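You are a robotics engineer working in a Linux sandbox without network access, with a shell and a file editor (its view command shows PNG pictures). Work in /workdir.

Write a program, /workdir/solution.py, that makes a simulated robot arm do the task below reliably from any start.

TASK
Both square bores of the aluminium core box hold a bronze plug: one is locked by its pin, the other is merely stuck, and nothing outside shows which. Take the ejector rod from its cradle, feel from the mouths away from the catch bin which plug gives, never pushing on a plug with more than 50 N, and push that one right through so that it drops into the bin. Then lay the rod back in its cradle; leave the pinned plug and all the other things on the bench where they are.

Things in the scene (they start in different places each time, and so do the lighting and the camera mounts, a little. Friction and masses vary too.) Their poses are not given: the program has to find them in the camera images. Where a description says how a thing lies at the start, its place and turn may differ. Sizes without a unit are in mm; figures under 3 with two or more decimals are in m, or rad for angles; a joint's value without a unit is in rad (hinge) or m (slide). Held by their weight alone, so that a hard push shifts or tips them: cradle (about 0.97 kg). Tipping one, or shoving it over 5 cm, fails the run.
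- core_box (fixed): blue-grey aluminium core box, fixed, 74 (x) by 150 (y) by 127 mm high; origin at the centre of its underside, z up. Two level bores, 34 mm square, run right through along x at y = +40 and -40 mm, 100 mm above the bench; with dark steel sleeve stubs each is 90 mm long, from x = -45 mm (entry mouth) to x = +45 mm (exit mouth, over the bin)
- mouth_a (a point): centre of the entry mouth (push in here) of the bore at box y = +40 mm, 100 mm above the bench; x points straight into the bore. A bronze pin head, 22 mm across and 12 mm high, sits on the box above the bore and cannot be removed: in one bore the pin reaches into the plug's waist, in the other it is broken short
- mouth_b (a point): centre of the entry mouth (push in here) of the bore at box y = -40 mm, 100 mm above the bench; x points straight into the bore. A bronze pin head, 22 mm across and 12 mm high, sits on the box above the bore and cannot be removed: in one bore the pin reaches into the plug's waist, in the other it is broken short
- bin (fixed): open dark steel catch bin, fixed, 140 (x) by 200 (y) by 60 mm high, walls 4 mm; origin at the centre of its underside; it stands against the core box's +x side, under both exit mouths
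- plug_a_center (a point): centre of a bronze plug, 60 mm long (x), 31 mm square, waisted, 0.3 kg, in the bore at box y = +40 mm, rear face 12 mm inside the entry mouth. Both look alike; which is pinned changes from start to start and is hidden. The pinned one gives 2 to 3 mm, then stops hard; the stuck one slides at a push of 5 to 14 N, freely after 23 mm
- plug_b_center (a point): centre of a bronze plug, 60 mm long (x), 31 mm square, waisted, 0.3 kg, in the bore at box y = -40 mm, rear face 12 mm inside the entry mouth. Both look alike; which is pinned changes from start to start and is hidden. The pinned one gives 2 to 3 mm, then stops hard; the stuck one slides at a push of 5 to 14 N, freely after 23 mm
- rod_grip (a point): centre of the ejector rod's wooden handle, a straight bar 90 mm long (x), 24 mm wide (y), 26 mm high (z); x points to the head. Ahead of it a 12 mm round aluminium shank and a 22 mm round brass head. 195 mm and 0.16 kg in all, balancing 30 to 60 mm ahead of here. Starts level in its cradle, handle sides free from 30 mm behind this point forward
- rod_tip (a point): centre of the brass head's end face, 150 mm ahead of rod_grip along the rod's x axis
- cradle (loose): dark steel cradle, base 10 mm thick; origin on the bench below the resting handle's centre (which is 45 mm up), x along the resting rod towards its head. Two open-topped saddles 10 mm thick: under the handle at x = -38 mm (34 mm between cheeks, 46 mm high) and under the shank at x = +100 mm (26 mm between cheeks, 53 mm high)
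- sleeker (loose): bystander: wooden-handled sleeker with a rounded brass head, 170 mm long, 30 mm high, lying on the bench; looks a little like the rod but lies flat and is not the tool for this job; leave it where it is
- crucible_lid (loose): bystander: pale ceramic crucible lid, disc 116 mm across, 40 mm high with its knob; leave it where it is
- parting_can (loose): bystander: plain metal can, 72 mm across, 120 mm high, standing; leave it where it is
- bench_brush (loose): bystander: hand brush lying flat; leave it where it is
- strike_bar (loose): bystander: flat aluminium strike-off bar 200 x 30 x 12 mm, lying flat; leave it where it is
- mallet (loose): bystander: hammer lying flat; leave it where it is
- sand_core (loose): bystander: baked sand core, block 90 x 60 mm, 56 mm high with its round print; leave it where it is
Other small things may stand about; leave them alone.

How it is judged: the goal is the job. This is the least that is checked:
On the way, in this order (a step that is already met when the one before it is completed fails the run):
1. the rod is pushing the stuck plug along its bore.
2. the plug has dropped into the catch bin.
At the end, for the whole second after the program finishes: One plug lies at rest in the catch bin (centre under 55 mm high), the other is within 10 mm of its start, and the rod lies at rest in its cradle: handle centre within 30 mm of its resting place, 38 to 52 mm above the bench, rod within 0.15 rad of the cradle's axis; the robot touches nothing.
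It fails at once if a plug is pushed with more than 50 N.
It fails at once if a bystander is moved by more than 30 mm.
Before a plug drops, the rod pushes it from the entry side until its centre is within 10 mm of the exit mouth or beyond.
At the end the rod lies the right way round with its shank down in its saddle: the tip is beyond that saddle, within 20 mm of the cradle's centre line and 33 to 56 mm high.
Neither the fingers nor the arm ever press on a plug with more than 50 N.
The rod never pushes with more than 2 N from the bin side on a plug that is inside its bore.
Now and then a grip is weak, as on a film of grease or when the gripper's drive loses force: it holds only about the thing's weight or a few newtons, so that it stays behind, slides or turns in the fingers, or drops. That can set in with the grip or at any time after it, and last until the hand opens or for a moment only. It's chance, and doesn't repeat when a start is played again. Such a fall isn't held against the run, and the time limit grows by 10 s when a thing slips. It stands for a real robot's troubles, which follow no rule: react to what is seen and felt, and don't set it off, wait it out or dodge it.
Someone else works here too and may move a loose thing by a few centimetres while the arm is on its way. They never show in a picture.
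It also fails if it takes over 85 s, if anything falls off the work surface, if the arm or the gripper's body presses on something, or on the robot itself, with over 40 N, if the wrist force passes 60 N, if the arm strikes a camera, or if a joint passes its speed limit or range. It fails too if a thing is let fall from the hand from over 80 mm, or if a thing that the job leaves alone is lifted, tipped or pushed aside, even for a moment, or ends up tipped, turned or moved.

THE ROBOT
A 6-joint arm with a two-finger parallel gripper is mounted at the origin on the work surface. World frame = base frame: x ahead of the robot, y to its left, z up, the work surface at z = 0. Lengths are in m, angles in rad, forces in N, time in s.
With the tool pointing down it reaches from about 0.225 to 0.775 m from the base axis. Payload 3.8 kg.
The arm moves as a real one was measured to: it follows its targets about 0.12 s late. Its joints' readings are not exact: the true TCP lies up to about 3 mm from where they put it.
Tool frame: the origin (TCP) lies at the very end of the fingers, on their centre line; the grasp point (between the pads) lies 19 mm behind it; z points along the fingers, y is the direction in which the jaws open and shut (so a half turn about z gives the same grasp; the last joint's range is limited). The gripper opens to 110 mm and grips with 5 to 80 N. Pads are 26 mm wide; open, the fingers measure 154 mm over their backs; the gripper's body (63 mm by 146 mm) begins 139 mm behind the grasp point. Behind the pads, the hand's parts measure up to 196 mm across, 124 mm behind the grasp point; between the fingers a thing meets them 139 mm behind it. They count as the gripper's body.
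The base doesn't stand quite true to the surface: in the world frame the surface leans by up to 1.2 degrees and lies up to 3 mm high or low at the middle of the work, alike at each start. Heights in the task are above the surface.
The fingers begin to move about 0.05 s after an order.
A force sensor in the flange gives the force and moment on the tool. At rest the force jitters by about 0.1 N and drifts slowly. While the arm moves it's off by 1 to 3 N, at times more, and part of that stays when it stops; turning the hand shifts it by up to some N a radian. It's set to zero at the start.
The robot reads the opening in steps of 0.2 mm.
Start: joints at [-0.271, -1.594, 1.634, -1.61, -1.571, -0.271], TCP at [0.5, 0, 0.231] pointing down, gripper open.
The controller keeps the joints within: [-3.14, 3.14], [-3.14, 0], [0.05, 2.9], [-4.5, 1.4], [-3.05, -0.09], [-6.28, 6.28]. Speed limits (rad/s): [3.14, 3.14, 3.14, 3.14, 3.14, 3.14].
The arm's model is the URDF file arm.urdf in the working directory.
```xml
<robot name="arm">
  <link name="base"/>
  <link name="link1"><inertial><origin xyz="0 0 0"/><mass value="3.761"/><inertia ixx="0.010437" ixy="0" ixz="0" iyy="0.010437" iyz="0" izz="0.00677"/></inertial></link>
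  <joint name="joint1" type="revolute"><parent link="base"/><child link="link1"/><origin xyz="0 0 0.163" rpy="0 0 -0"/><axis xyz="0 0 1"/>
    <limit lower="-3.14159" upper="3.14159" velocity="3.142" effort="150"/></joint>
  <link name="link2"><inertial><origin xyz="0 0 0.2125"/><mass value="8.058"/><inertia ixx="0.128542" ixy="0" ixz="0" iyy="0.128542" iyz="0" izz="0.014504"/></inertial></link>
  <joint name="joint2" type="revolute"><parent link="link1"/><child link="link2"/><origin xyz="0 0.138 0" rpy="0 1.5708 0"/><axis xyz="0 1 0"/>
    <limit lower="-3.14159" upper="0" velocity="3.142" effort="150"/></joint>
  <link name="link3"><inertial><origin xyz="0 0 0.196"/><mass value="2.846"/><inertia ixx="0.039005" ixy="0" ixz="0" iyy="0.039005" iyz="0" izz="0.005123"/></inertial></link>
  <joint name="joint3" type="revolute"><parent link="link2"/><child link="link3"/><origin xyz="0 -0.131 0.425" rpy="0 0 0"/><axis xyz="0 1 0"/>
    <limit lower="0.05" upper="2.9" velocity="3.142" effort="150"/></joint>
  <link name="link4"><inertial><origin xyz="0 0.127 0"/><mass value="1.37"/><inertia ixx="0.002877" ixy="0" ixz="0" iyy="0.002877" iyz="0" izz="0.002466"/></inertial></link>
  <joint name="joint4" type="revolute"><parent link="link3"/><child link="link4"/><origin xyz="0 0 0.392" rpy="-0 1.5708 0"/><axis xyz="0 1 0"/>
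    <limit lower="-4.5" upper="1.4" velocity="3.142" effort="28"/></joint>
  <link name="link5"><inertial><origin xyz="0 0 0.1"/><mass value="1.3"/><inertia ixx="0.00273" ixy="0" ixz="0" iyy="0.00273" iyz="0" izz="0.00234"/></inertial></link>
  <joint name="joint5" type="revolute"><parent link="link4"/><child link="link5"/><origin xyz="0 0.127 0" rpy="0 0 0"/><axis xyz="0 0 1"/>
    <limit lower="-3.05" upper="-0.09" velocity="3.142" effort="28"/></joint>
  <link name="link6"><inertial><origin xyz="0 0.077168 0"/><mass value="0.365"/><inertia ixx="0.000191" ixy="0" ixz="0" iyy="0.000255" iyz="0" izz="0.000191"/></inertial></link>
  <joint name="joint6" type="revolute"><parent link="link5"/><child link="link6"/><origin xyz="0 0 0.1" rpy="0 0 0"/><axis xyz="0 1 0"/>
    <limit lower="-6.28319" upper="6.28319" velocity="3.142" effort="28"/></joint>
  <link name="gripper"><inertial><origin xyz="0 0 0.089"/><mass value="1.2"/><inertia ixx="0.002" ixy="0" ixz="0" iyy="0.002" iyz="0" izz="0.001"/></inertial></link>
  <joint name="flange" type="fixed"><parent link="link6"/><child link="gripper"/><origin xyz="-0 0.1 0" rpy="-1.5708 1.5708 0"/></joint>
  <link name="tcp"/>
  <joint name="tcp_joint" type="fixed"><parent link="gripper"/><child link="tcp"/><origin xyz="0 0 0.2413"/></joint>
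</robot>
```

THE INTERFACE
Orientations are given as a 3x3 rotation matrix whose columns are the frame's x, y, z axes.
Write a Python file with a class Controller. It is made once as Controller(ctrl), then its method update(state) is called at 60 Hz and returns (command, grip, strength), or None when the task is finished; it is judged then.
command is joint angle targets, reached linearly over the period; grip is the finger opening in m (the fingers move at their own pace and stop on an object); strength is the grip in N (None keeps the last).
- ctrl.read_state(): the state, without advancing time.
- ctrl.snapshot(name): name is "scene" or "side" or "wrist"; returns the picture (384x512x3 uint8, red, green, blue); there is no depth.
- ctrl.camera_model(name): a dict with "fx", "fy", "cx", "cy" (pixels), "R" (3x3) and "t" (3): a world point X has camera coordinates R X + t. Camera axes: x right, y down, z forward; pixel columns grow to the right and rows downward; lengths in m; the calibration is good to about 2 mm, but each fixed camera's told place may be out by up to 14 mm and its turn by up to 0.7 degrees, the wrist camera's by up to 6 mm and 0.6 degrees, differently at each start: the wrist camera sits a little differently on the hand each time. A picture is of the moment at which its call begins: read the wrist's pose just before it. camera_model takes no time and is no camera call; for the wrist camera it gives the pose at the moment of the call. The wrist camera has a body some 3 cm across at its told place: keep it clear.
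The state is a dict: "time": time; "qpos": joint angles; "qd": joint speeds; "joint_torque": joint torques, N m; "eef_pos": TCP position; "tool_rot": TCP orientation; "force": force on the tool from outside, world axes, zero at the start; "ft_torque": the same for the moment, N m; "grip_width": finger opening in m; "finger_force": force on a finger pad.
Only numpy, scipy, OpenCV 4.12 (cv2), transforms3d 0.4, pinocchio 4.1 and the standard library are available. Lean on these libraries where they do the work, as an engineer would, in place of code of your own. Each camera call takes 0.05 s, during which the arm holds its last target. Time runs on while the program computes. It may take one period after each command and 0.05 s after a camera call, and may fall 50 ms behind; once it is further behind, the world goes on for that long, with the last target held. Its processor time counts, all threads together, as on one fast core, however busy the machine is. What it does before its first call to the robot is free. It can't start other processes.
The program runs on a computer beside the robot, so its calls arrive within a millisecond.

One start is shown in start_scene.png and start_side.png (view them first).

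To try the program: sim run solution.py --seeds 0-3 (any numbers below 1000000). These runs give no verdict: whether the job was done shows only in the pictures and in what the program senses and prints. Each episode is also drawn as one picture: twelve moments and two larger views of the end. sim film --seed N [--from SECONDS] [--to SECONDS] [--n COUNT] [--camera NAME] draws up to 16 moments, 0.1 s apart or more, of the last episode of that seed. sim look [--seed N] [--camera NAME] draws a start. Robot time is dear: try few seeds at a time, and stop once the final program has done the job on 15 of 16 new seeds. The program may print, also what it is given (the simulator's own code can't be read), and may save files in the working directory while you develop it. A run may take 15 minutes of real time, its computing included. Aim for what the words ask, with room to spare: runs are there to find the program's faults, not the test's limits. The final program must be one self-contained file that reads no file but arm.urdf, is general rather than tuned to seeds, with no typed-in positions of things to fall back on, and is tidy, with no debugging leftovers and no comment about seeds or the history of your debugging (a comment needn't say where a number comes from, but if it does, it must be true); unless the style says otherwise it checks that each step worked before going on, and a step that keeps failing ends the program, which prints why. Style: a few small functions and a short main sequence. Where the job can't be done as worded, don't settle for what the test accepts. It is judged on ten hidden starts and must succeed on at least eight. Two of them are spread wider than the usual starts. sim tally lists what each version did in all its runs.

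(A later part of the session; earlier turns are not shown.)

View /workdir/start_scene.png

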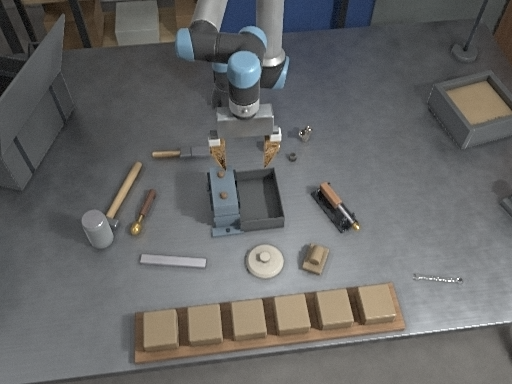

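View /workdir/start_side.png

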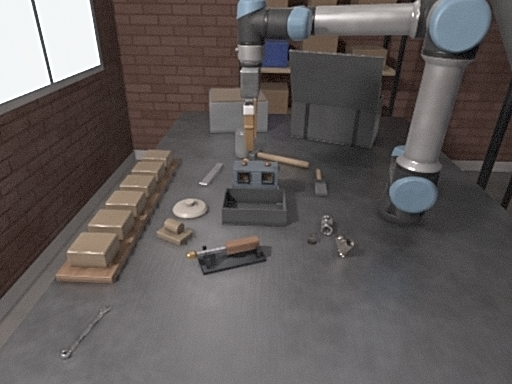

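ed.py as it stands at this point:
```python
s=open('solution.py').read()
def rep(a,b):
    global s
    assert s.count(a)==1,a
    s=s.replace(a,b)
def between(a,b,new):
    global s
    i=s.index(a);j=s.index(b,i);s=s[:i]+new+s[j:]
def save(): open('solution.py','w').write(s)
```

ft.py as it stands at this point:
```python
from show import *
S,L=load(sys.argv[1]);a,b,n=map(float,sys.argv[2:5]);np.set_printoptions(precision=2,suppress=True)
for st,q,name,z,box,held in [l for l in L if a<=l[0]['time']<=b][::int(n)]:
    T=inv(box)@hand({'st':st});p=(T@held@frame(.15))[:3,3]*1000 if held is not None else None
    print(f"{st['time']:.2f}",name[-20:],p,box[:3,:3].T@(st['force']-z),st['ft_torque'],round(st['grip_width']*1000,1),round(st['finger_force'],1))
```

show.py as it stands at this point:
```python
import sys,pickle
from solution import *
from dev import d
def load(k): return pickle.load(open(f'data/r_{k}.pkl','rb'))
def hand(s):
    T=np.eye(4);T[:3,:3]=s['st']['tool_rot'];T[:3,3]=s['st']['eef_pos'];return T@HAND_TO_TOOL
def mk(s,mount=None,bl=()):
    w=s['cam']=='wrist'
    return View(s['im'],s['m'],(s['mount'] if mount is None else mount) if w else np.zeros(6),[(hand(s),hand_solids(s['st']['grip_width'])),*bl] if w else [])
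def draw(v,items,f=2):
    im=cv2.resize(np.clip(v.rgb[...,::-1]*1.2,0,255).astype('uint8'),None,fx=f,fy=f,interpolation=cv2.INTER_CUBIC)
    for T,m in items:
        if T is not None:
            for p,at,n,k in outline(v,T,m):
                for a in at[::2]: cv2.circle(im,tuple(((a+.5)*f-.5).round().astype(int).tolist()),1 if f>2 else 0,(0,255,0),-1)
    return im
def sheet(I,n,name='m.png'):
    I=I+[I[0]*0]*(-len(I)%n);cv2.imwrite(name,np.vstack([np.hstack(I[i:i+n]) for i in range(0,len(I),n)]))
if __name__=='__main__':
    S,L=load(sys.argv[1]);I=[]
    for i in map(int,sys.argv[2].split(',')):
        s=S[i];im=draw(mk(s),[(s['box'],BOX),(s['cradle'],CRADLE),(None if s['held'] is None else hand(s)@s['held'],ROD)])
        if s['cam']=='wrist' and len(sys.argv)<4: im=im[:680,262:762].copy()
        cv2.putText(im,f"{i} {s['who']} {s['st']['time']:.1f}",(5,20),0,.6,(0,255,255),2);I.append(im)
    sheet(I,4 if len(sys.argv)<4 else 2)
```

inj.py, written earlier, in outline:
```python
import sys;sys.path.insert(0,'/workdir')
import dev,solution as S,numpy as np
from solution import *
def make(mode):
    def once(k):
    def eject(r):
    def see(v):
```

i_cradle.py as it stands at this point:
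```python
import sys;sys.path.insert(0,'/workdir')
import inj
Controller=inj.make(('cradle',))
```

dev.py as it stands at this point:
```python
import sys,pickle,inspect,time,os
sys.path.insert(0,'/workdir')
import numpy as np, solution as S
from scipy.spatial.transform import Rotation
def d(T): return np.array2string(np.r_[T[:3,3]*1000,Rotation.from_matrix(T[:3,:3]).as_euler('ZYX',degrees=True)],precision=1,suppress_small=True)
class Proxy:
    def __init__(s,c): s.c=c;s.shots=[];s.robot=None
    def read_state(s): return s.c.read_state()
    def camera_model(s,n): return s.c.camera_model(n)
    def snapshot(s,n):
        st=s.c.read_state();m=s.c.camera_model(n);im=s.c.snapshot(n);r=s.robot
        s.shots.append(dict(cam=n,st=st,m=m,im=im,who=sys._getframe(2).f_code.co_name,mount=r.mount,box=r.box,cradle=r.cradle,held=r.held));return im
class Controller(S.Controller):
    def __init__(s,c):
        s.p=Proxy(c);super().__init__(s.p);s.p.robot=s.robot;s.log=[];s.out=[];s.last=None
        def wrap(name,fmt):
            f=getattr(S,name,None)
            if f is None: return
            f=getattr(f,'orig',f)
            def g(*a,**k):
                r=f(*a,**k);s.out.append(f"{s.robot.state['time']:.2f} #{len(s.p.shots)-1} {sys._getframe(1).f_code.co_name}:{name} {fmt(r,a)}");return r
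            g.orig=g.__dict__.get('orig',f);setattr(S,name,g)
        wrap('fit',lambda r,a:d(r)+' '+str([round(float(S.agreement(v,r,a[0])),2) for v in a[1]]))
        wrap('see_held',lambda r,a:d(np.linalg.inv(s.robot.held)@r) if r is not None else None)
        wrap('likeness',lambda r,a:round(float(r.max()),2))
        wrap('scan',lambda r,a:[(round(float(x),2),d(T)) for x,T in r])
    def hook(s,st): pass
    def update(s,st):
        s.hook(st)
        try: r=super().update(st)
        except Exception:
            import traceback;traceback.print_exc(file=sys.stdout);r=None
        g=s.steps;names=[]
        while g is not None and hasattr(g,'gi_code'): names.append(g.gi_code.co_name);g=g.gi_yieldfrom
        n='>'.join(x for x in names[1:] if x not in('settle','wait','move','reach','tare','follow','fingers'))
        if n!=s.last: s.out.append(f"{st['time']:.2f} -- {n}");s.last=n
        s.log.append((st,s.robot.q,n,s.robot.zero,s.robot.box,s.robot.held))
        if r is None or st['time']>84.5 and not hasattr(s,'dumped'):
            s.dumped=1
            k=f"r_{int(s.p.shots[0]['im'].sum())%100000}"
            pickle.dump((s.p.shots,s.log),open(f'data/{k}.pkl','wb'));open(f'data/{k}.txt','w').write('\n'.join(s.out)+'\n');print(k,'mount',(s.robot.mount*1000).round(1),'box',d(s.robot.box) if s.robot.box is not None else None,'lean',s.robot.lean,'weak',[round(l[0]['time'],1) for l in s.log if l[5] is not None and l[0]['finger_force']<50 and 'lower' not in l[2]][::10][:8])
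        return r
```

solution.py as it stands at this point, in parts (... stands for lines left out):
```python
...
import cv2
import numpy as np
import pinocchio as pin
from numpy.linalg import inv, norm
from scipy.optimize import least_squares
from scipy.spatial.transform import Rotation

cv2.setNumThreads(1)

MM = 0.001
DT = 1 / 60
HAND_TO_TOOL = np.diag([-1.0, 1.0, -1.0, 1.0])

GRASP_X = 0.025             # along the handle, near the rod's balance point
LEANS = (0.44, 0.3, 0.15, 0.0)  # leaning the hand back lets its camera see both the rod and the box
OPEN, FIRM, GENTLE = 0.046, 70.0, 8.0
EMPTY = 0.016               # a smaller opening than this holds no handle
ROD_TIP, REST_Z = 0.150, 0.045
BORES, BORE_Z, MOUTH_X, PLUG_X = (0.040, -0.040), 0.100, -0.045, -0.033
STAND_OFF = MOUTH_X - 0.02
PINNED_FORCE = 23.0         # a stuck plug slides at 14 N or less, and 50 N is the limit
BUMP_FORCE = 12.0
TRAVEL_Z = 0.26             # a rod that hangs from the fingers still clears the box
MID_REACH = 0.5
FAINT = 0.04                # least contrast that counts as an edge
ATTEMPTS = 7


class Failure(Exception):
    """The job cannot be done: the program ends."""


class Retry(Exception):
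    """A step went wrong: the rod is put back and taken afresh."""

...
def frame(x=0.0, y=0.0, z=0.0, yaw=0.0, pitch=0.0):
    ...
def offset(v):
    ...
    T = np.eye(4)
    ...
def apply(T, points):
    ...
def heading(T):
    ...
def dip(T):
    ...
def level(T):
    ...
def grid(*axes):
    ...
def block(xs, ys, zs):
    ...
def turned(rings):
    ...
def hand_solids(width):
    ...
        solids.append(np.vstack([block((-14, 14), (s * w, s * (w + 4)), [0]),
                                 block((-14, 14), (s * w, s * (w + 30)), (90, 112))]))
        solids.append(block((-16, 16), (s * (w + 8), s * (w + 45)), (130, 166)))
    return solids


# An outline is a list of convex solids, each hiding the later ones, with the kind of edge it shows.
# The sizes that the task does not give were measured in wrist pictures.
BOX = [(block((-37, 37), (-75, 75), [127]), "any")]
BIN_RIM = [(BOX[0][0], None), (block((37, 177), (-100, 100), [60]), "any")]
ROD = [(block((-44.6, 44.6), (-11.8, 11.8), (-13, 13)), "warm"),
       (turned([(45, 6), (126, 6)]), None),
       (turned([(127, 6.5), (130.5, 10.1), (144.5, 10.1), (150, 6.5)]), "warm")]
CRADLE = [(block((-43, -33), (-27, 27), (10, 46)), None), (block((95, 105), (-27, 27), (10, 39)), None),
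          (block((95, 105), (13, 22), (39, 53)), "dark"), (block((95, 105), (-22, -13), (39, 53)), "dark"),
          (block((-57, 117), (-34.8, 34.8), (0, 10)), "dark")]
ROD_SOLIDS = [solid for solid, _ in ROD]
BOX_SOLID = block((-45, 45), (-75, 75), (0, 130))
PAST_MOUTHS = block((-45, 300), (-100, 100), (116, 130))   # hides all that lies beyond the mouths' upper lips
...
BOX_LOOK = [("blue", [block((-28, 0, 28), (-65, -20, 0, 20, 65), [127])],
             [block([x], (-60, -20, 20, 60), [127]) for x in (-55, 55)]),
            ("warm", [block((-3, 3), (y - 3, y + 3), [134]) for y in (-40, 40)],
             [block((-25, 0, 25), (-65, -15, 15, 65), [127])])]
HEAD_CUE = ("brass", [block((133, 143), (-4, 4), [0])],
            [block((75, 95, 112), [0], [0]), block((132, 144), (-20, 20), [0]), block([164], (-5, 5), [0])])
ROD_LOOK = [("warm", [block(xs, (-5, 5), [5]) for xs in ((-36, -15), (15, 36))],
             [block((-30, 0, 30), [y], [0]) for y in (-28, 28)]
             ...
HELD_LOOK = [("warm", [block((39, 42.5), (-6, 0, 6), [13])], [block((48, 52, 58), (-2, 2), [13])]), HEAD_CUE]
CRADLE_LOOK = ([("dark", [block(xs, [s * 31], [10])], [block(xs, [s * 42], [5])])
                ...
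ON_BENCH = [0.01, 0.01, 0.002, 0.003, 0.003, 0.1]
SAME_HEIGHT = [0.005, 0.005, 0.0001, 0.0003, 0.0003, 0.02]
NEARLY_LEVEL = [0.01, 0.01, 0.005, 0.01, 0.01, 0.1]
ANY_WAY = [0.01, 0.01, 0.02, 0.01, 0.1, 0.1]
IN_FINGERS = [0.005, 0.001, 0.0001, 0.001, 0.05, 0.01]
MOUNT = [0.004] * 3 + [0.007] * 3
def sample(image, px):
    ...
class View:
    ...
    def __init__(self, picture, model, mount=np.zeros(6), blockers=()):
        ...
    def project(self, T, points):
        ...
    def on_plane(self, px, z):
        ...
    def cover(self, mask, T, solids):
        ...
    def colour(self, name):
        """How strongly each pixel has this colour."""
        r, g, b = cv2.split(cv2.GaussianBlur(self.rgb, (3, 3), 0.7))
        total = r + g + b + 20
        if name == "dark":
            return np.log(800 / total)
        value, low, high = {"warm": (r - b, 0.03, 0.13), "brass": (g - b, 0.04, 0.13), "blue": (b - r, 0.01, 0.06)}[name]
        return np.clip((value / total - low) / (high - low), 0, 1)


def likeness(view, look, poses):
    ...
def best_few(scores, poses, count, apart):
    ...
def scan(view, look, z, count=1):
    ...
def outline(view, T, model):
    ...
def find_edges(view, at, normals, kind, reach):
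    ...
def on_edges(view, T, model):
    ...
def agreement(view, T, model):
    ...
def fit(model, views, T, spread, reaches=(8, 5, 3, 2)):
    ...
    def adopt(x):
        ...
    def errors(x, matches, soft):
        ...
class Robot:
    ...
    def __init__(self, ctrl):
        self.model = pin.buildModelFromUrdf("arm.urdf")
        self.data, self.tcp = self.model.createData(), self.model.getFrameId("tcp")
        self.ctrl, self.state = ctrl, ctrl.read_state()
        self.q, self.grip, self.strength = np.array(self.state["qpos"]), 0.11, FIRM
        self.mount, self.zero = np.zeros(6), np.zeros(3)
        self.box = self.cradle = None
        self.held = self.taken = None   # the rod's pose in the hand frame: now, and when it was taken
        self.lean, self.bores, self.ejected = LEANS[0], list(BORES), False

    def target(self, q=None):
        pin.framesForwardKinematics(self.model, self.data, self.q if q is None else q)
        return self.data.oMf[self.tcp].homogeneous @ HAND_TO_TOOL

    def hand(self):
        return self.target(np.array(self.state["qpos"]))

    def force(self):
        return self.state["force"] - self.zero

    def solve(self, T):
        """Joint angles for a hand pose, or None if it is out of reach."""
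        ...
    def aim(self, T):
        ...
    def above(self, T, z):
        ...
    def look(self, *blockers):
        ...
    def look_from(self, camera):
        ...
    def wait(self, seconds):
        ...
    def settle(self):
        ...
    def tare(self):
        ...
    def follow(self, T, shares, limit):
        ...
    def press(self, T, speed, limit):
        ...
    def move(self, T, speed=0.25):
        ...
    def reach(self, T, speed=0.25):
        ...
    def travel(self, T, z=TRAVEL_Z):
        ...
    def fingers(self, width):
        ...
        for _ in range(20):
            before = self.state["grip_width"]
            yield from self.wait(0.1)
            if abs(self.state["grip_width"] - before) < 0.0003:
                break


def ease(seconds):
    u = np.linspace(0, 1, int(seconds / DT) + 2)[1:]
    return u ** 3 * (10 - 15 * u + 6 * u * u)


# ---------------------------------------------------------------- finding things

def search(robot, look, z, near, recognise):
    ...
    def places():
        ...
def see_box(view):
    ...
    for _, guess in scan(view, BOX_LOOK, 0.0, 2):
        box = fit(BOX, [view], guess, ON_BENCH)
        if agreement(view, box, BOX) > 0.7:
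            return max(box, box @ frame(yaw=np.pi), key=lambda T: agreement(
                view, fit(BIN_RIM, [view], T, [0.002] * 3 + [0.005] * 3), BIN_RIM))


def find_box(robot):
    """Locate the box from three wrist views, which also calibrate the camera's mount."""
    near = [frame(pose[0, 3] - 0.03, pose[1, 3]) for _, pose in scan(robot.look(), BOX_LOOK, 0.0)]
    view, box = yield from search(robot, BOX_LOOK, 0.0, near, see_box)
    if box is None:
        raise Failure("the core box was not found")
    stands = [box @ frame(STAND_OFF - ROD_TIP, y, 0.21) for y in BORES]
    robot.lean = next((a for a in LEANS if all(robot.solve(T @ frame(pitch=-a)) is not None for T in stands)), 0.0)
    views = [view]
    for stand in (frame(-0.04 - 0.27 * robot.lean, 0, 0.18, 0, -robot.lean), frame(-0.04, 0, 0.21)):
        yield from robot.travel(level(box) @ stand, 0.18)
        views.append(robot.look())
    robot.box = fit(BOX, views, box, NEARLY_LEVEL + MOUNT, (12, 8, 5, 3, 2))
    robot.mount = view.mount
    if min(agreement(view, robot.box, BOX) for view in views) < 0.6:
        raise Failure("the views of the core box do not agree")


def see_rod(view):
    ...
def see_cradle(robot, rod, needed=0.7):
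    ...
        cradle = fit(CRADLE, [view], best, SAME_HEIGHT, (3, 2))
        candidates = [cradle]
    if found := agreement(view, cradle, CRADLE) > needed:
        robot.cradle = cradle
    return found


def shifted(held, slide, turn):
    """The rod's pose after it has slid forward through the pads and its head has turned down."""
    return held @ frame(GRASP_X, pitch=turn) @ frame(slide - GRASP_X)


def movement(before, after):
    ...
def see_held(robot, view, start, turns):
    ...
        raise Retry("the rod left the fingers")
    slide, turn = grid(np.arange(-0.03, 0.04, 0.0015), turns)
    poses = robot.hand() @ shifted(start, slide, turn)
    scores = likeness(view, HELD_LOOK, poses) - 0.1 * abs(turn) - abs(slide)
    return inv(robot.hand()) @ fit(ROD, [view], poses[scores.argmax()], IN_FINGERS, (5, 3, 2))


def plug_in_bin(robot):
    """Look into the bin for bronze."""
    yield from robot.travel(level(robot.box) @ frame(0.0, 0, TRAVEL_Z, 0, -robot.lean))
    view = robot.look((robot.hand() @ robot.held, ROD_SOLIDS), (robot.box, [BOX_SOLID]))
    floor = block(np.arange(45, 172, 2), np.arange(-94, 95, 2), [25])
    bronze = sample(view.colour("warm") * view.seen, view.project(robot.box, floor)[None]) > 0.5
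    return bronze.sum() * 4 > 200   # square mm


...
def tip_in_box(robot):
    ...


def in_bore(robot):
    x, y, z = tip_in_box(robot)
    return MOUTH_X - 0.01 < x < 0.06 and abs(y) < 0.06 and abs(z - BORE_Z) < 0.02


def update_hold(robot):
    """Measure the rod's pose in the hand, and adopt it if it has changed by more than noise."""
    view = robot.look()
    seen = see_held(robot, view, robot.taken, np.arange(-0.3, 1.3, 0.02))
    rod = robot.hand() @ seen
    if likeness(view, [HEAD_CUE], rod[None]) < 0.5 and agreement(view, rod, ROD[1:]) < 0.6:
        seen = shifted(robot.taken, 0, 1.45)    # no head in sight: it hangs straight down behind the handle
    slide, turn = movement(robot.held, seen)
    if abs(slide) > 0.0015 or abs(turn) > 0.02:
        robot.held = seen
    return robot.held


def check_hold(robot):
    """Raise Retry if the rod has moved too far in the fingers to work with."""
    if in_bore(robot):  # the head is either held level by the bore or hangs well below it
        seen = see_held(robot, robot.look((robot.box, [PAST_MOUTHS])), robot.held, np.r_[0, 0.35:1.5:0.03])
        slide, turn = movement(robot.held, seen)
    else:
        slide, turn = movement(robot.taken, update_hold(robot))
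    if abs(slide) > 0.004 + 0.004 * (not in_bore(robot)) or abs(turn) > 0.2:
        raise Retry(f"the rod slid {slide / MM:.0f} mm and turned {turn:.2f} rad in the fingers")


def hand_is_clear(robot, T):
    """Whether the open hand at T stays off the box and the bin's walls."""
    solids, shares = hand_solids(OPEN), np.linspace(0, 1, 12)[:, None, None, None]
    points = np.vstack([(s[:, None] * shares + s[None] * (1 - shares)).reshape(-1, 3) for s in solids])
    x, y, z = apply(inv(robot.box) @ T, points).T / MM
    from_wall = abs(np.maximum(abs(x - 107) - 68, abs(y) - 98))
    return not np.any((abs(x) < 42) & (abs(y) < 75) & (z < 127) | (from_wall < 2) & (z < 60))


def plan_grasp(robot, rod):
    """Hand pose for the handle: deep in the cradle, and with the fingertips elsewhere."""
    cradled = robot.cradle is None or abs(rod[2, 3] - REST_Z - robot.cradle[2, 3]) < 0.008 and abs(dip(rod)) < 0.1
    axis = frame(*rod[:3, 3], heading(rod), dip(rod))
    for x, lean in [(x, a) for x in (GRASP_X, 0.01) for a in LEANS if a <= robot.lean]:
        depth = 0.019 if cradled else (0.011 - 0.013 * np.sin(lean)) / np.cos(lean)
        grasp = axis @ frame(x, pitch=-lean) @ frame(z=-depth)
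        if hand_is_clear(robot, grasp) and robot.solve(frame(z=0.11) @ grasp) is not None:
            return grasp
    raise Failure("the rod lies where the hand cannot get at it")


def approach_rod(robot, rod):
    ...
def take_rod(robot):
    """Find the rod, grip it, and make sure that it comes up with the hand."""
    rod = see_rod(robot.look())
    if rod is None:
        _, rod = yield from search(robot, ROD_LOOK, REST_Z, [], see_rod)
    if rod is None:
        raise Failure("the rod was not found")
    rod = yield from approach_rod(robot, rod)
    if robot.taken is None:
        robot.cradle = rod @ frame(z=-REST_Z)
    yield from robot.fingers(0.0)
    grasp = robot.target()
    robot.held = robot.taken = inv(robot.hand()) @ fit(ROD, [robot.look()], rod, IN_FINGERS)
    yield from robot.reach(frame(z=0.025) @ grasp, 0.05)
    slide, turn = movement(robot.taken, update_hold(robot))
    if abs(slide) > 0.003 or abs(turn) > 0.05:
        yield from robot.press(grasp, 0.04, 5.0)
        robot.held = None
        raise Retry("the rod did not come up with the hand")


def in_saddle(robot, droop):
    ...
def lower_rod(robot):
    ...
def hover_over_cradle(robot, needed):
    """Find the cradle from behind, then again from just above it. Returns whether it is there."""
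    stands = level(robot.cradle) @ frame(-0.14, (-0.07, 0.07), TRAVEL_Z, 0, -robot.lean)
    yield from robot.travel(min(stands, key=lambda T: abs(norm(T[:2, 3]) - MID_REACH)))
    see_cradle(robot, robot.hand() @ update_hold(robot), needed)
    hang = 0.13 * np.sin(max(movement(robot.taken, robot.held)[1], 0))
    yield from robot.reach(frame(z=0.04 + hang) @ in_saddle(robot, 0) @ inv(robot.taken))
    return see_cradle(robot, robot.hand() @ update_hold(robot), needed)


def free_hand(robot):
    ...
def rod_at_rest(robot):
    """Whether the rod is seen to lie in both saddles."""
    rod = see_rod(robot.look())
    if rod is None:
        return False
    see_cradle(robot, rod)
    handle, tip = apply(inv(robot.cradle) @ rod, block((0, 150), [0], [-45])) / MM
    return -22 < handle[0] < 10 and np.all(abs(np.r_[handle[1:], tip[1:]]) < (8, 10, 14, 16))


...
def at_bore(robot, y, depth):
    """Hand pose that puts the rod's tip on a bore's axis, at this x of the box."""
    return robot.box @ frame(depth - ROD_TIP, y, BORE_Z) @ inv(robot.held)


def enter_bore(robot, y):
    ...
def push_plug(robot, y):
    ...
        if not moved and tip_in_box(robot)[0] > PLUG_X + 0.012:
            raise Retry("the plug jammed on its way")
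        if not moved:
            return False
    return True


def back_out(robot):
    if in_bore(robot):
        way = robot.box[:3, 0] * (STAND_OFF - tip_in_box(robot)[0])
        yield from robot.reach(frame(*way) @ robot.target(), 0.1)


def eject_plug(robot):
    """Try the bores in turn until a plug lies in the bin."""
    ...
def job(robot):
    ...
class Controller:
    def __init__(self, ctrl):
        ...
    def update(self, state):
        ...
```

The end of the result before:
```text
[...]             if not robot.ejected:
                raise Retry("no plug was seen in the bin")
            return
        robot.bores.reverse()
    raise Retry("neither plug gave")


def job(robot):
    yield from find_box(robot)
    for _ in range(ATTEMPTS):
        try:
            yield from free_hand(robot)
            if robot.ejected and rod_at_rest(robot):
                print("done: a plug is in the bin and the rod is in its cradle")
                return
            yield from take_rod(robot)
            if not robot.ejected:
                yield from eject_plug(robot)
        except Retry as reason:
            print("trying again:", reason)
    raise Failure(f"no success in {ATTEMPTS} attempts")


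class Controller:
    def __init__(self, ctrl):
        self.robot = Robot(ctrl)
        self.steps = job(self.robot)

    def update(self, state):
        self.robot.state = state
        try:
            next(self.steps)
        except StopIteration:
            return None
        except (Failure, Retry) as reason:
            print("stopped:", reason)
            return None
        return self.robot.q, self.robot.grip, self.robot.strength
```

```bash
cd /workdir; python - <<'E'
import ed
from ed import *
i=ed.s.index("def shifted(");j=ed.s.index("def plug_in_bin(");blk=ed.s[i:j];rep(blk,"")
rep("def update_hold(",blk+"def update_hold(")
between("    if in_bore(robot):  # the head","def hand_is_clear",'''    if in_bore(robot):  # the head is either held level by the bore or hangs well below it
        seen = see_held(robot, robot.look((robot.box, [PAST_MOUTHS])), robot.held, np.r_[0, 0.35:1.5:0.03])
        (slide, turn), allowed = movement(robot.held, seen), 0.004
    else:
        (slide, turn), allowed = movement(robot.taken, update_hold(robot)), 0.008
    if abs(slide) > allowed or abs(turn) > 0.2:
        raise Retry(f"the rod slid {slide / MM:.0f} mm and turned {turn:.2f} rad in the fingers")


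''')
rep("    if robot.taken is None:\n","    if robot.cradle is None:\n")
rep("# The sizes that the task does not give were measured in wrist pictures.","# Sizes are the task's, completed and trimmed to how the things appear in wrist pictures.")
between("GRASP_X = ","class Failure",'''GRASP_X = 0.025                 # along the handle, near the rod's balance point
LEANS = (0.44, 0.3, 0.15, 0.0)  # leaning the hand back lets its camera see both the rod and the box
OPEN, EMPTY = 0.046, 0.016      # finger openings: around the handle, and too small to be holding it
FIRM, GENTLE = 70.0, 8.0        # grip forces: the gentle one lets the rod turn between the pads
ROD_TIP, REST_Z = 0.150, 0.045
BORES, BORE_Z, MOUTH_X, PLUG_X = (0.040, -0.040), 0.100, -0.045, -0.033     # in the box's frame
STAND_OFF = MOUTH_X - 0.02
PINNED_FORCE = 23.0             # a stuck plug slides at 14 N or less, and 50 N is the limit
BUMP_FORCE = 12.0
TRAVEL_Z = 0.26                 # a rod that hangs from the fingers still clears the box
MID_REACH = 0.5
FAINT = 0.04                    # least contrast that counts as an edge
ATTEMPTS = 7


''')
rep('''    def target(self, q=None):
''','''    def target(self, q=None):
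        """The commanded hand pose, or the pose at these joint angles."""
''')
rep('''    def hand(self):
''','''    def hand(self):
        """The measured hand pose."""
''')
rep('''def ease(seconds):
''','''def ease(seconds):
    """Minimum-jerk shares of a move, one per control period."""
''')
rep('''def back_out(robot):
''','''def back_out(robot):
    """Draw the rod straight out of the bore, if it is in one."""
''')
rep('''    return -22 < handle[0] < 10 and np.all(abs(np.r_[handle[1:], tip[1:]]) < (8, 10, 14, 16))''',
'''    return -22 < handle[0] < 10 and np.all(abs(handle[1:]) < (8, 10)) and np.all(abs(tip[1:]) < (14, 16))''')
rep('''        value, low, high = {"warm": (r - b, 0.03, 0.13), "brass": (g - b, 0.04, 0.13), "blue": (b - r, 0.01, 0.06)}[name]
''','''        ramps = {"warm": (r - b, 0.03, 0.13), "brass": (g - b, 0.04, 0.13), "blue": (b - r, 0.01, 0.06)}
        value, low, high = ramps[name]
''')
save()
E
awk 'length>120' solution.py; wc -l solution.py
printf "import sys;sys.path.insert(0,'/workdir')\nimport dev,solution\nsolution.LEANS=(0.0,)\nController=dev.Controller\n" > i_lean.py; sim run i_lean.py --seeds 104,106
```

```text
783 solution.py
seed 104: ran (99.01 s, 5.16 s of it while the program computed)
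  peaks (forces smoothed over 0.04 s; joint_speed as a share of its limit): {'wrist_N': 7.04, 'joint_speed': 0.72}
  printed:
    trying again: the rod did not enter the mouth
    trying again: the rod did not enter the mouth
    trying again: the rod did not enter the mouth
    trying again: the rod did not come up with the hand
    trying again: the rod did not enter the mouth
    r_64045 mount [-1.   3.8  0.1  3.2 -1.5 -0.1] box [519.9 -35.9   3.4  80.3  -0.4  -0.5] lean 0.0 weak []
    trying again: the rod did not come up with the hand
    trying again: the rod did not come up with the hand
    stopped: no success in 7 attempts
    r_64045 mount [-1.   3.8  0.1  3.2 -1.5 -0.1] box [519.9 -35.9   3.4  80.3  -0.4  -0.5] lean 0.0 weak [90.6]
seed 106: ran (49.01 s, 1.82 s of it while the program computed)
  peaks (forces smoothed over 0.04 s; joint_speed as a share of its limit): {'wrist_N': 4.48, 'joint_speed': 0.72}
  printed:
    trying again: the rod did not come up with the hand
    trying again: the rod did not come up with the hand
    trying again: the rod did not come up with the hand
    trying again: the rod did not come up with the hand
    trying again: the rod did not come up with the hand
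    trying again: the rod did not come up with the hand
    trying again: the rod did not come up with the hand
    stopped: no success in 7 attempts
    r_9669 mount [-0.3  0.3 -0.9  0.7 -2.8 -0.6] box [538.5 -59.9   3.8  90.8  -0.5  -0.6] lean 0.0 weak [28.6, 28.8, 29.0, 40.1, 40.3]
seed 104 drawn, picture: /workdir/pics/film_46_104.png
seed 106 drawn, picture: /workdir/pics/film_46_106.png
2 run
```

```bash
cd /workdir; grep -vE 'likeness|scan' data/r_64045.txt | sed -n 8,34p | cut -c1-110; grep -vE 'likeness|scan' data/r_9669.txt | sed -n 12,36p | cut -c1-110; python ft.py 64045 17.5 19.5 8; python show.py 64045 10,11,12,14 ; cp m.png m2.png;  python show.py 9669 10,11,12,17; python -c "
import cv2,numpy as np;cv2.imwrite('m.png',np.vstack([cv2.imread('m2.png'),cv2.imread('m.png')]))"
```

View /workdir/m.png

```text
4.78 #4 see_rod:fit [ 696.2 -255.4   34.9  -53.7   -0.2    0. ] [0.45]
4.78 #4 see_rod:fit [ 548.6 -236.9   -8.7   -0.6    4.8   -0.1] [0.42]
4.78 #4 see_rod:fit [ 434.4 -117.9   45.5  -53.9   10.3   -0.4] [0.26]
4.78 #4 see_rod:fit [ 646.4 -190.3  139.9  -54.3   -0.2   -0. ] [0.42]
4.78 -- take_rod>search>travel
8.19 #7 see_rod:fit [398.9 330.9  42.8  56.8   1.5  -0. ] [1.0]
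8.19 -- take_rod>approach_rod
9.38 #8 approach_rod:fit [398.4 330.1  44.5  56.8  -4.4  -0. ] [0.88]
10.26 #9 approach_rod:fit [397.7 329.2  44.   56.8  -5.4  -0.1] [0.84, 0.87]
11.24 #10 approach_rod:fit [397.5 328.7  43.5  56.8  -5.4  -0.5] [0.81, 0.87, 0.91]
11.24 -- take_rod
11.54 #11 take_rod:fit [397.  327.1  43.3  57.   -7.4  -0.5] [0.98]
12.28 #12 see_held:fit [397.6 327.9  69.2  57.   -5.2  -0.5] [0.94]
12.28 #12 update_hold:see_held [ 1.2 -0.1  1.   0.   2.1  0. ]
12.28 -- eject_plug>travel
15.44 #13 see_held:fit [ 442.3 -242.6  278.7   80.1   -2.4   -0.4] [0.94]
15.44 #13 update_hold:see_held [-1.2  0.8 -0.5 -0.2 -2.   0. ]
15.44 -- eject_plug>enter_bore
16.69 #14 see_held:fit [ 443.  -240.5  104.3   80.     1.9   -0.5] [0.75]
16.69 #14 update_hold:see_held [ 1.   0.3  2.9 -0.2  2.4 -0. ]
16.74 #15 enter_bore:fit [519.9 -35.9   3.4  80.3  -0.4  -0.5] [0.0]
18.09 -- free_hand>back_out
18.61 -- free_hand>hover_over_cradle>travel
21.36 #16 see_held:fit [367.3 153.8 280.5  57.    0.1  -0.5] [0.88]
21.36 #16 update_hold:see_held [-0.7 -0.7 -1.4  0.4 -0.6  0. ]
21.41 #17 see_cradle:fit [397.7 331.5  -1.5  56.2  -5.4  -0.4] [1.0]
21.41 #17 see_cradle:fit [397.7 331.5  -1.5  56.2  -5.4  -0.4] [1.0]
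4.75 -- take_rod>search>travel
7.85 #7 see_rod:fit [531.7 244.7  37.6  36.    3.1  -0. ] [0.8]
7.85 -- take_rod>approach_rod
9.05 #8 approach_rod:fit [528.9 241.1  38.1  35.9  -3.4  -0. ] [0.84]
9.93 #9 approach_rod:fit [529.2 240.9  38.6  36.   -4.   -0. ] [0.84, 0.78]
10.90 #10 approach_rod:fit [529.2 240.7  39.7  36.   -3.7   0. ] [0.77, 0.76, 0.6]
10.90 -- take_rod
11.20 #11 take_rod:fit [529.6 238.9  39.7  36.3  -4.8   0. ] [0.65]
11.95 #12 see_held:fit [532.5 241.5  63.9  36.2  -4.1   0. ] [0.56]
11.95 #12 update_hold:see_held [ 3.9  0.3 -0.8 -0.1  0.7  0. ]
12.77 -- free_hand
14.25 #13 see_rod:fit [530.3 241.1  38.2  35.9  -1.6  -0.1] [0.89]
14.25 -- take_rod>approach_rod
14.87 #14 approach_rod:fit [530.6 241.3  38.9  35.8   0.4  -0.1] [0.93]
15.70 #15 approach_rod:fit [530.5 240.9  40.4  35.8   0.5  -0.3] [0.86, 0.76]
16.65 #16 approach_rod:fit [531.1 241.   41.2  35.9   1.2  -0.4] [0.86, 0.84, 0.73]
16.65 -- take_rod
16.95 #17 take_rod:fit [528.8 237.6  41.3  36.1  -6.2  -0.4] [0.6]
17.68 #18 see_held:fit [532.7 241.   66.7  36.   -3.4  -0.4] [0.8]
17.68 #18 update_hold:see_held [ 5.1  0.4  0.  -0.1  2.9 -0. ]
18.50 -- free_hand
19.97 #19 see_rod:fit [530.5 240.5  39.1  35.7   0.1  -0.1] [0.82]
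19.97 -- take_rod>approach_rod
20.57 #20 approach_rod:fit [529.7 239.9  38.5  35.8  -2.6  -0.1] [0.8]
21.45 #21 approach_rod:fit [530.  239.6  39.1  35.8  -2.8  -0.2] [0.8, 0.78]
17.51 ject_plug>enter_bore [-52.54  40.08  99.89] [ 0.03 -0.11  0.06] [-0.13  0.02  0.01] 21.6 70.0
17.64 ject_plug>enter_bore [-50.84  40.11  99.88] [-0.1  -0.3  -0.15] [-0.1  0.  -0. ] 21.6 70.0
17.77 ject_plug>enter_bore [-48.9   40.08  99.92] [ 0.15 -0.12 -0.36] [-0.1 -0.  -0. ] 21.6 70.0
17.91 ject_plug>enter_bore [-47.66  40.    99.92] [-8.3   0.7   0.99] [-2.62  0.64  0.07] 21.6 70.0
18.04 ject_plug>enter_bore [-48.26  40.11  99.83] [-0.17 -0.18 -0.17] [-0.14  0.01  0.01] 21.6 70.0
18.18 free_hand>back_out [-48.68  40.16  99.77] [ 0.32  0.26 -0.14] [-0.01 -0.01 -0.01] 21.6 70.0
18.31 free_hand>back_out [-54.29  40.18  99.8 ] [ 0.82 -0.27  0.47] [ 0.01 -0.01 -0.01] 21.6 70.0
18.44 free_hand>back_out [-63.16  40.13  99.72] [-1.32  0.35  0.22] [-0.25  0.02 -0.01] 21.6 70.0
18.57 free_hand>back_out [-65.05  40.14  99.75] [-0.07  0.03 -0.21] [-0.11  0.02 -0.01] 21.6 70.0
18.71 r_over_cradle>travel [-65.2   40.17  99.81] [ 0.26 -0.2  -0.33] [-0.1 -0.  -0. ] 21.6 70.0
18.84 r_over_cradle>travel [-65.12  40.32 104.25] [ 0.48  0.05 -0.93] [-0.07 -0.   -0.  ] 21.6 70.0
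18.98 r_over_cradle>travel [-64.93  40.14 123.61] [ 1.48 -0.82 -3.67] [-0.1  -0.01 -0.01] 21.6 70.0
19.11 r_over_cradle>travel [-64.93  39.45 160.06] [-0.23  1.44 -2.53] [-0.1  -0.02 -0.01] 21.6 70.0
19.24 r_over_cradle>travel [-64.83  38.7  205.14] [ 1.  -1.4  1.2] [-0.09 -0.   -0.02] 21.6 70.0
19.38 r_over_cradle>travel [-64.58  38.31 245.64] [0.22 0.78 1.62] [-0.08  0.01 -0.01] 21.6 70.0
```

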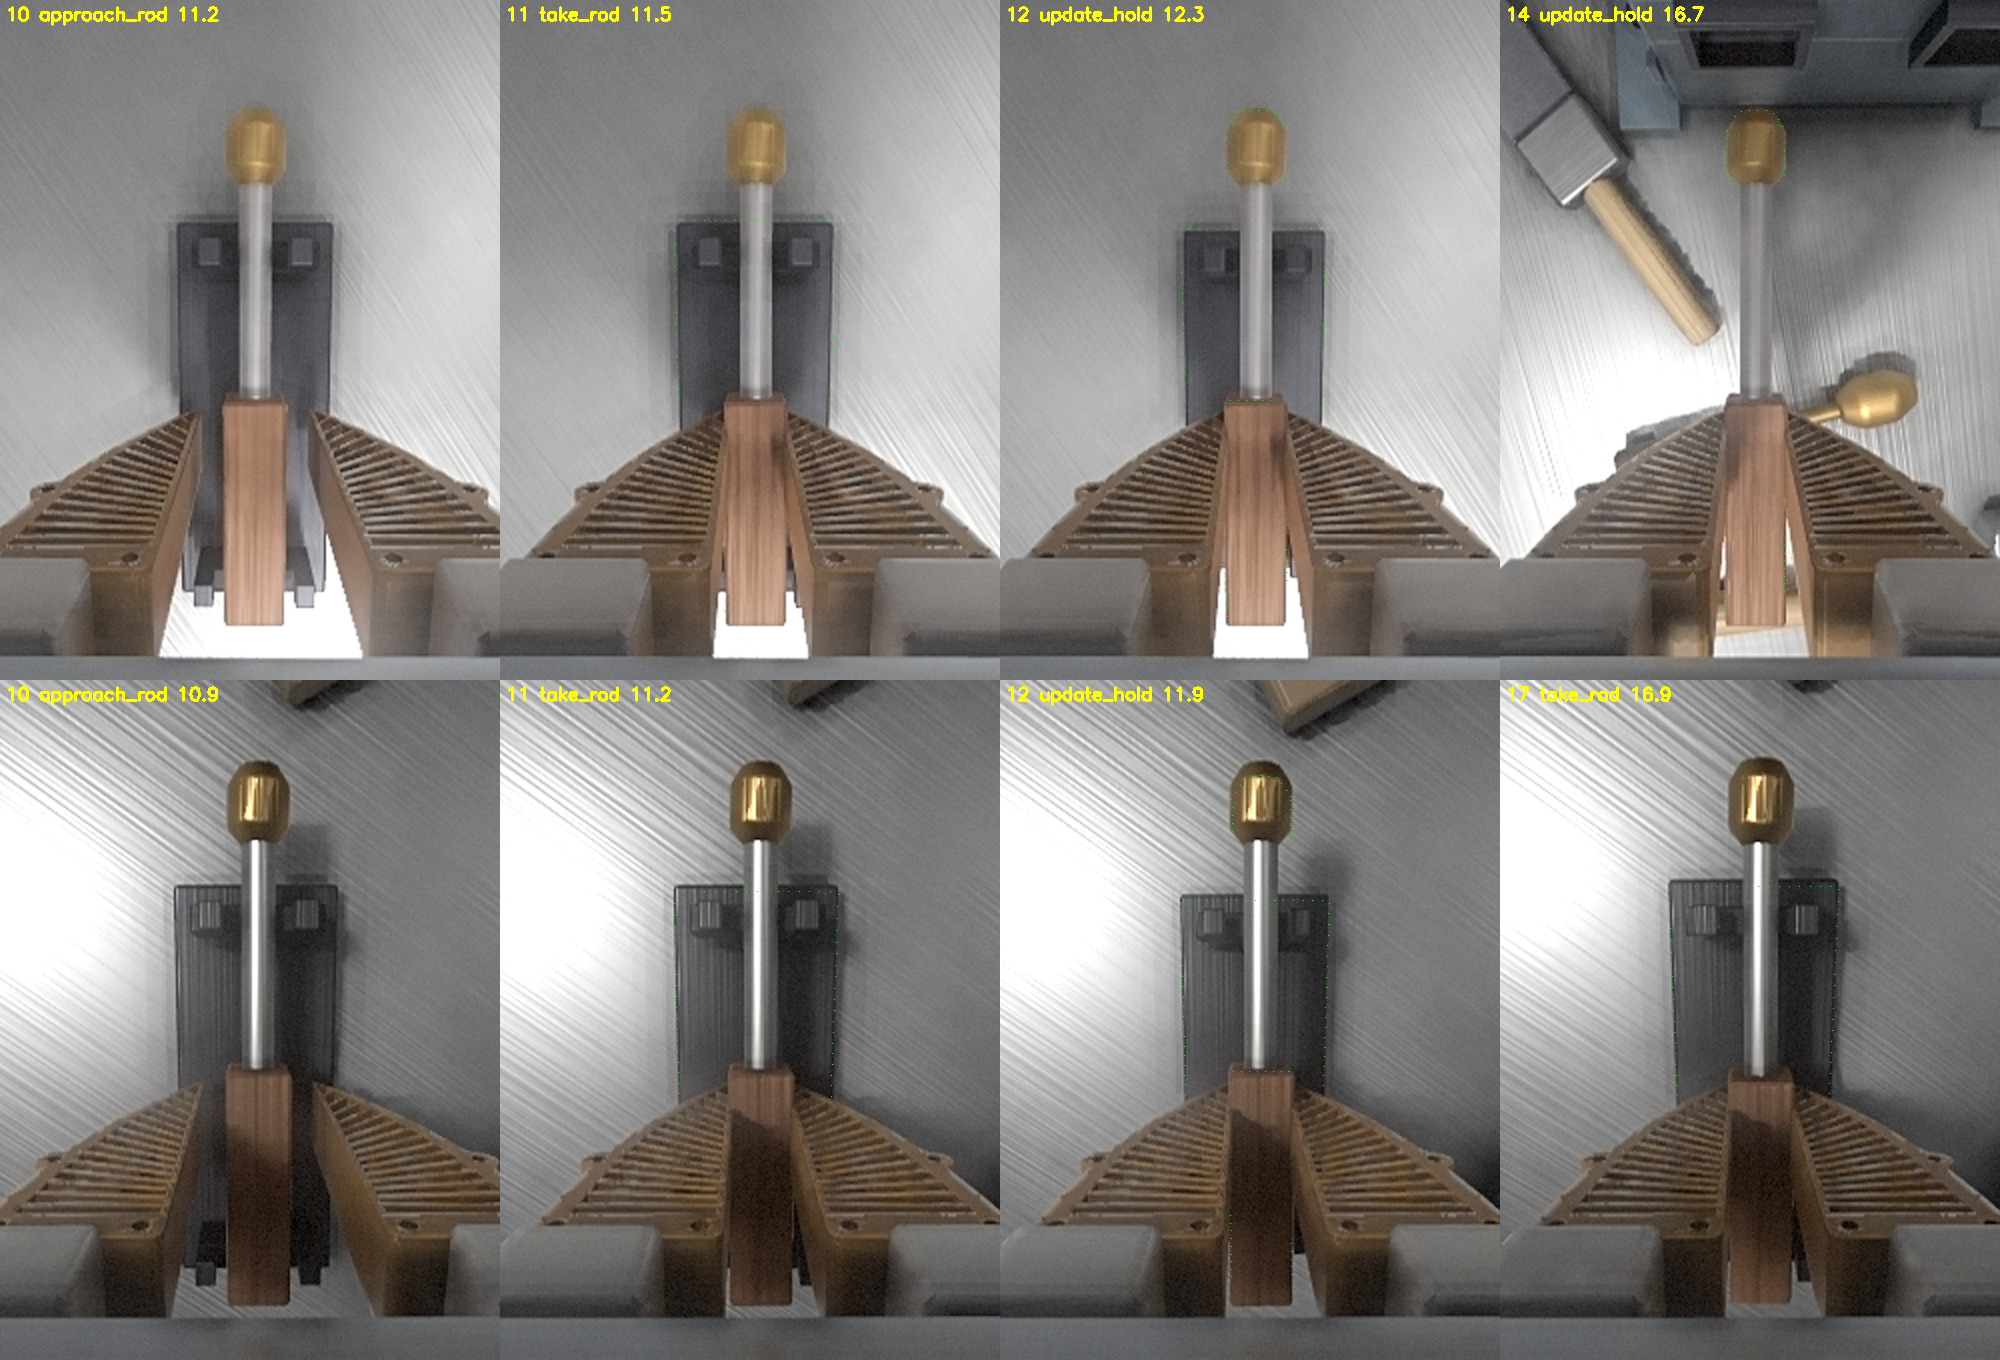

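```bash
cd /workdir; python - <<'E'
import ed
from ed import *
rep("LEANS = (0.44, 0.3, 0.15, 0.0)  #","LEAN = 0.44                     #")
rep("self.lean, self.bores, self.ejected = LEANS[0], list(BORES), False","self.roll, self.bores, self.ejected = np.eye(4), list(BORES), False")
between("    stands = [box @ frame(STAND_OFF","        yield from robot.travel(level(box) @ stand",'''    robot.roll = choose_roll(robot, box)
    views, oblique = [view], frame(-0.16, 0, BORE_Z) @ robot.roll @ frame(z=0.08, pitch=-LEAN)
    for stand in (oblique, frame(-0.04, 0, 0.21)):
''')
rep("def find_box(",'''def choose_roll(robot, box):
    """The least roll of the hand about the rod's axis that brings both mouths well within reach."""
    for angle in (0, -0.15, 0.15, -0.3, 0.3, -0.45, 0.45):
        roll = offset([0, 0, 0, angle, 0, 0])
        stands = box @ frame(STAND_OFF - ROD_TIP, BORES, 0.22) @ roll @ frame(pitch=-LEAN)
        if all(robot.solve(T) is not None for T in stands):
            return roll
    return offset([0, 0, 0, -0.45 * np.sign(inv(box)[1, 3]), 0, 0])


def find_box(''')
rep("frame(0.0, 0, TRAVEL_Z, 0, -robot.lean)","frame(z=0.18, pitch=-LEAN)")
rep("TRAVEL_Z, 0, -robot.lean)","TRAVEL_Z, 0, -LEAN)")
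rep("for x, lean in [(x, a) for x in (GRASP_X, 0.01) for a in LEANS if a <= robot.lean]:","for x, lean in grid((GRASP_X, 0.01), (LEAN, 0.3)).T:")
rep("frame(depth - ROD_TIP, y, BORE_Z) @ inv","frame(depth - ROD_TIP, y, BORE_Z) @ robot.roll @ inv")
save()
E
sed -i "s/'lean',s.robot.lean/'roll',d(s.robot.roll)/" dev.py
cat > t12.py <<'E'
from solution import *
class C:
    def read_state(s): return dict(qpos=np.array([-0.271,-1.594,1.634,-1.61,-1.571,-0.271]))
r=Robot(C());r.q=r.solve(frame(.5,0,.25,1.5));ok=lambda T:r.solve(T) is not None
for x in (.55,.62,.66,.69,.72):
  for y in (-.2,-.12,0,.12):
    o=[]
    for h in (65,80,95,105,115):
        box=frame(x,y,0,np.radians(h));r.roll=choose_roll(r,box)
        r.box=box;r.held=inv(frame(GRASP_X,pitch=-LEAN)@frame(z=-.019))
        T=dict(s1=box@frame(-0.16, 0, BORE_Z) @ r.roll @ frame(z=0.08, pitch=-LEAN),s2=box@frame(-.04,0,.21),bin=box@frame(0,0,.18,0,-LEAN),a=at_bore(r,.04,STAND_OFF),b=at_bore(r,-.04,STAND_OFF),e=at_bore(r,-.04,.044))
        o.append(f"{np.arcsin(r.roll[2,1]):5.2f} z{r.above(T['b'],.26)[2,3]:.2f} r{norm(T['b'][:2,3]):.2f} {','.join(k for k in T if not ok(T[k])):10}")
    print(x,y,*o,sep='|')
E
python t12.py
printf "import sys;sys.path.insert(0,'/workdir')\nimport inj,solution as S\nS.choose_roll=lambda r,b:S.offset([0,0,0,-.45,0,0])\nController=inj.make(('cradle',))\n" > i_roll.py; sim run i_roll.py --seeds 106,101
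```

```text
0.55|-0.2| 0.00 z0.26 r0.64           | 0.00 z0.26 r0.68           |-0.15 z0.26 r0.72           |-0.30 z0.26 r0.74           |-0.45 z0.24 r0.75           
0.55|-0.12| 0.00 z0.26 r0.59           | 0.00 z0.26 r0.64           | 0.00 z0.26 r0.67           |-0.15 z0.26 r0.70           |-0.30 z0.26 r0.72           
0.55|0| 0.00 z0.26 r0.54           | 0.00 z0.26 r0.59           | 0.00 z0.26 r0.63           | 0.00 z0.26 r0.66           | 0.00 z0.26 r0.68           
0.55|0.12| 0.00 z0.26 r0.51           | 0.00 z0.26 r0.56           | 0.00 z0.26 r0.61           | 0.00 z0.26 r0.64           | 0.00 z0.26 r0.66           
0.62|-0.2| 0.00 z0.26 r0.69           |-0.15 z0.26 r0.74           |-0.30 z0.26 r0.78           |-0.45 z0.23 r0.80           |-0.45 z0.12 r0.82           
0.62|-0.12| 0.00 z0.26 r0.65           | 0.00 z0.26 r0.70           |-0.15 z0.26 r0.74           |-0.30 z0.26 r0.77           |-0.45 z0.24 r0.79           
0.62|0| 0.00 z0.26 r0.61           | 0.00 z0.26 r0.65           | 0.00 z0.26 r0.70           |-0.15 z0.26 r0.73           |-0.30 z0.26 r0.75           
0.62|0.12| 0.00 z0.26 r0.58           | 0.00 z0.26 r0.63           | 0.00 z0.26 r0.68           | 0.00 z0.26 r0.71           |-0.15 z0.26 r0.74           
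0.66|-0.2| 0.00 z0.26 r0.73           |-0.15 z0.26 r0.77           |-0.45 z0.26 r0.82           |-0.45 z0.17 r0.84           |-0.45 z0.08 r0.85 b         
0.66|-0.12| 0.00 z0.26 r0.69           | 0.00 z0.26 r0.73           |-0.30 z0.26 r0.78           |-0.45 z0.26 r0.80           |-0.45 z0.17 r0.82           
0.66|0| 0.00 z0.26 r0.65           | 0.00 z0.26 r0.69           | 0.00 z0.25 r0.74           |-0.30 z0.26 r0.77           |-0.45 z0.26 r0.79           
0.66|0.12| 0.00 z0.26 r0.62           | 0.00 z0.26 r0.67           | 0.00 z0.26 r0.72           |-0.15 z0.26 r0.75           |-0.30 z0.26 r0.78           
0.69|-0.2| 0.00 z0.26 r0.75           |-0.30 z0.26 r0.80           |-0.45 z0.24 r0.84           |-0.45 z0.11 r0.86           |-0.45 z0.08 r0.88 s1,a,b    
0.69|-0.12| 0.00 z0.26 r0.72           |-0.15 z0.26 r0.76           |-0.30 z0.26 r0.81           |-0.45 z0.23 r0.83           |-0.45 z0.11 r0.85           
0.69|0| 0.00 z0.26 r0.67           | 0.00 z0.26 r0.72           |-0.15 z0.26 r0.77           |-0.30 z0.26 r0.80           |-0.45 z0.24 r0.82           
0.69|0.12| 0.00 z0.26 r0.65           | 0.00 z0.26 r0.70           | 0.00 z0.26 r0.75           |-0.15 z0.26 r0.78           |-0.30 z0.24 r0.81           
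0.72|-0.2| 0.00 z0.25 r0.78           |-0.30 z0.26 r0.83           |-0.45 z0.20 r0.87           |-0.45 z0.08 r0.89 b         |-0.45 z0.08 r0.91 s1,bin,a,b
0.72|-0.12| 0.00 z0.26 r0.74           |-0.15 z0.26 r0.79           |-0.45 z0.26 r0.84           |-0.45 z0.18 r0.86           |-0.45 z0.08 r0.88 b         
0.72|0| 0.00 z0.26 r0.70           | 0.00 z0.26 r0.75           |-0.30 z0.26 r0.80           |-0.45 z0.26 r0.83           |-0.45 z0.20 r0.85           
0.72|0.12| 0.00 z0.26 r0.68           | 0.00 z0.26 r0.73           |-0.15 z0.26 r0.78           |-0.30 z0.26 r0.81           |-0.45 z0.26 r0.84           
seed 106: ran (53.42 s, 3.83 s of it while the program computed)
  peaks (forces smoothed over 0.04 s; joint_speed as a share of its limit): {'wrist_N': 22.92, 'joint_speed': 0.73}
  printed:
    trying again: the rod is no longer where it was seen
    centre error y,z -1.1 -1.5
    done: a plug is in the bin and the rod is in its cradle
    r_9669 mount [-2.1  1.2 -4.2  0.8  2.   2.7] box [537.9 -60.7   0.2  90.9  -0.2  -0.6] roll [  0.    0.    0.    0.    0.  -25.8] weak []
seed 101: ran (47.82 s, 2.95 s of it while the program computed)
  peaks (forces smoothed over 0.04 s; joint_speed as a share of its limit): {'wrist_N': 3.42, 'joint_speed': 0.73}
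  printed:
    trying again: the rod is no longer where it was seen
    centre error y,z -0.7 -0.0
    done: a plug is in the bin and the rod is in its cradle
    r_59699 mount [-2.8  2.3 -3.6 -4.9  5.2  4.4] box [665.5 -26.8   1.2  94.1   0.   -0.9] roll [  0.    0.    0.    0.    0.  -25.8] weak []
seed 101 drawn, picture: /workdir/pics/film_48_101.png
seed 106 drawn, picture: /workdir/pics/film_48_106.png
2 run
```

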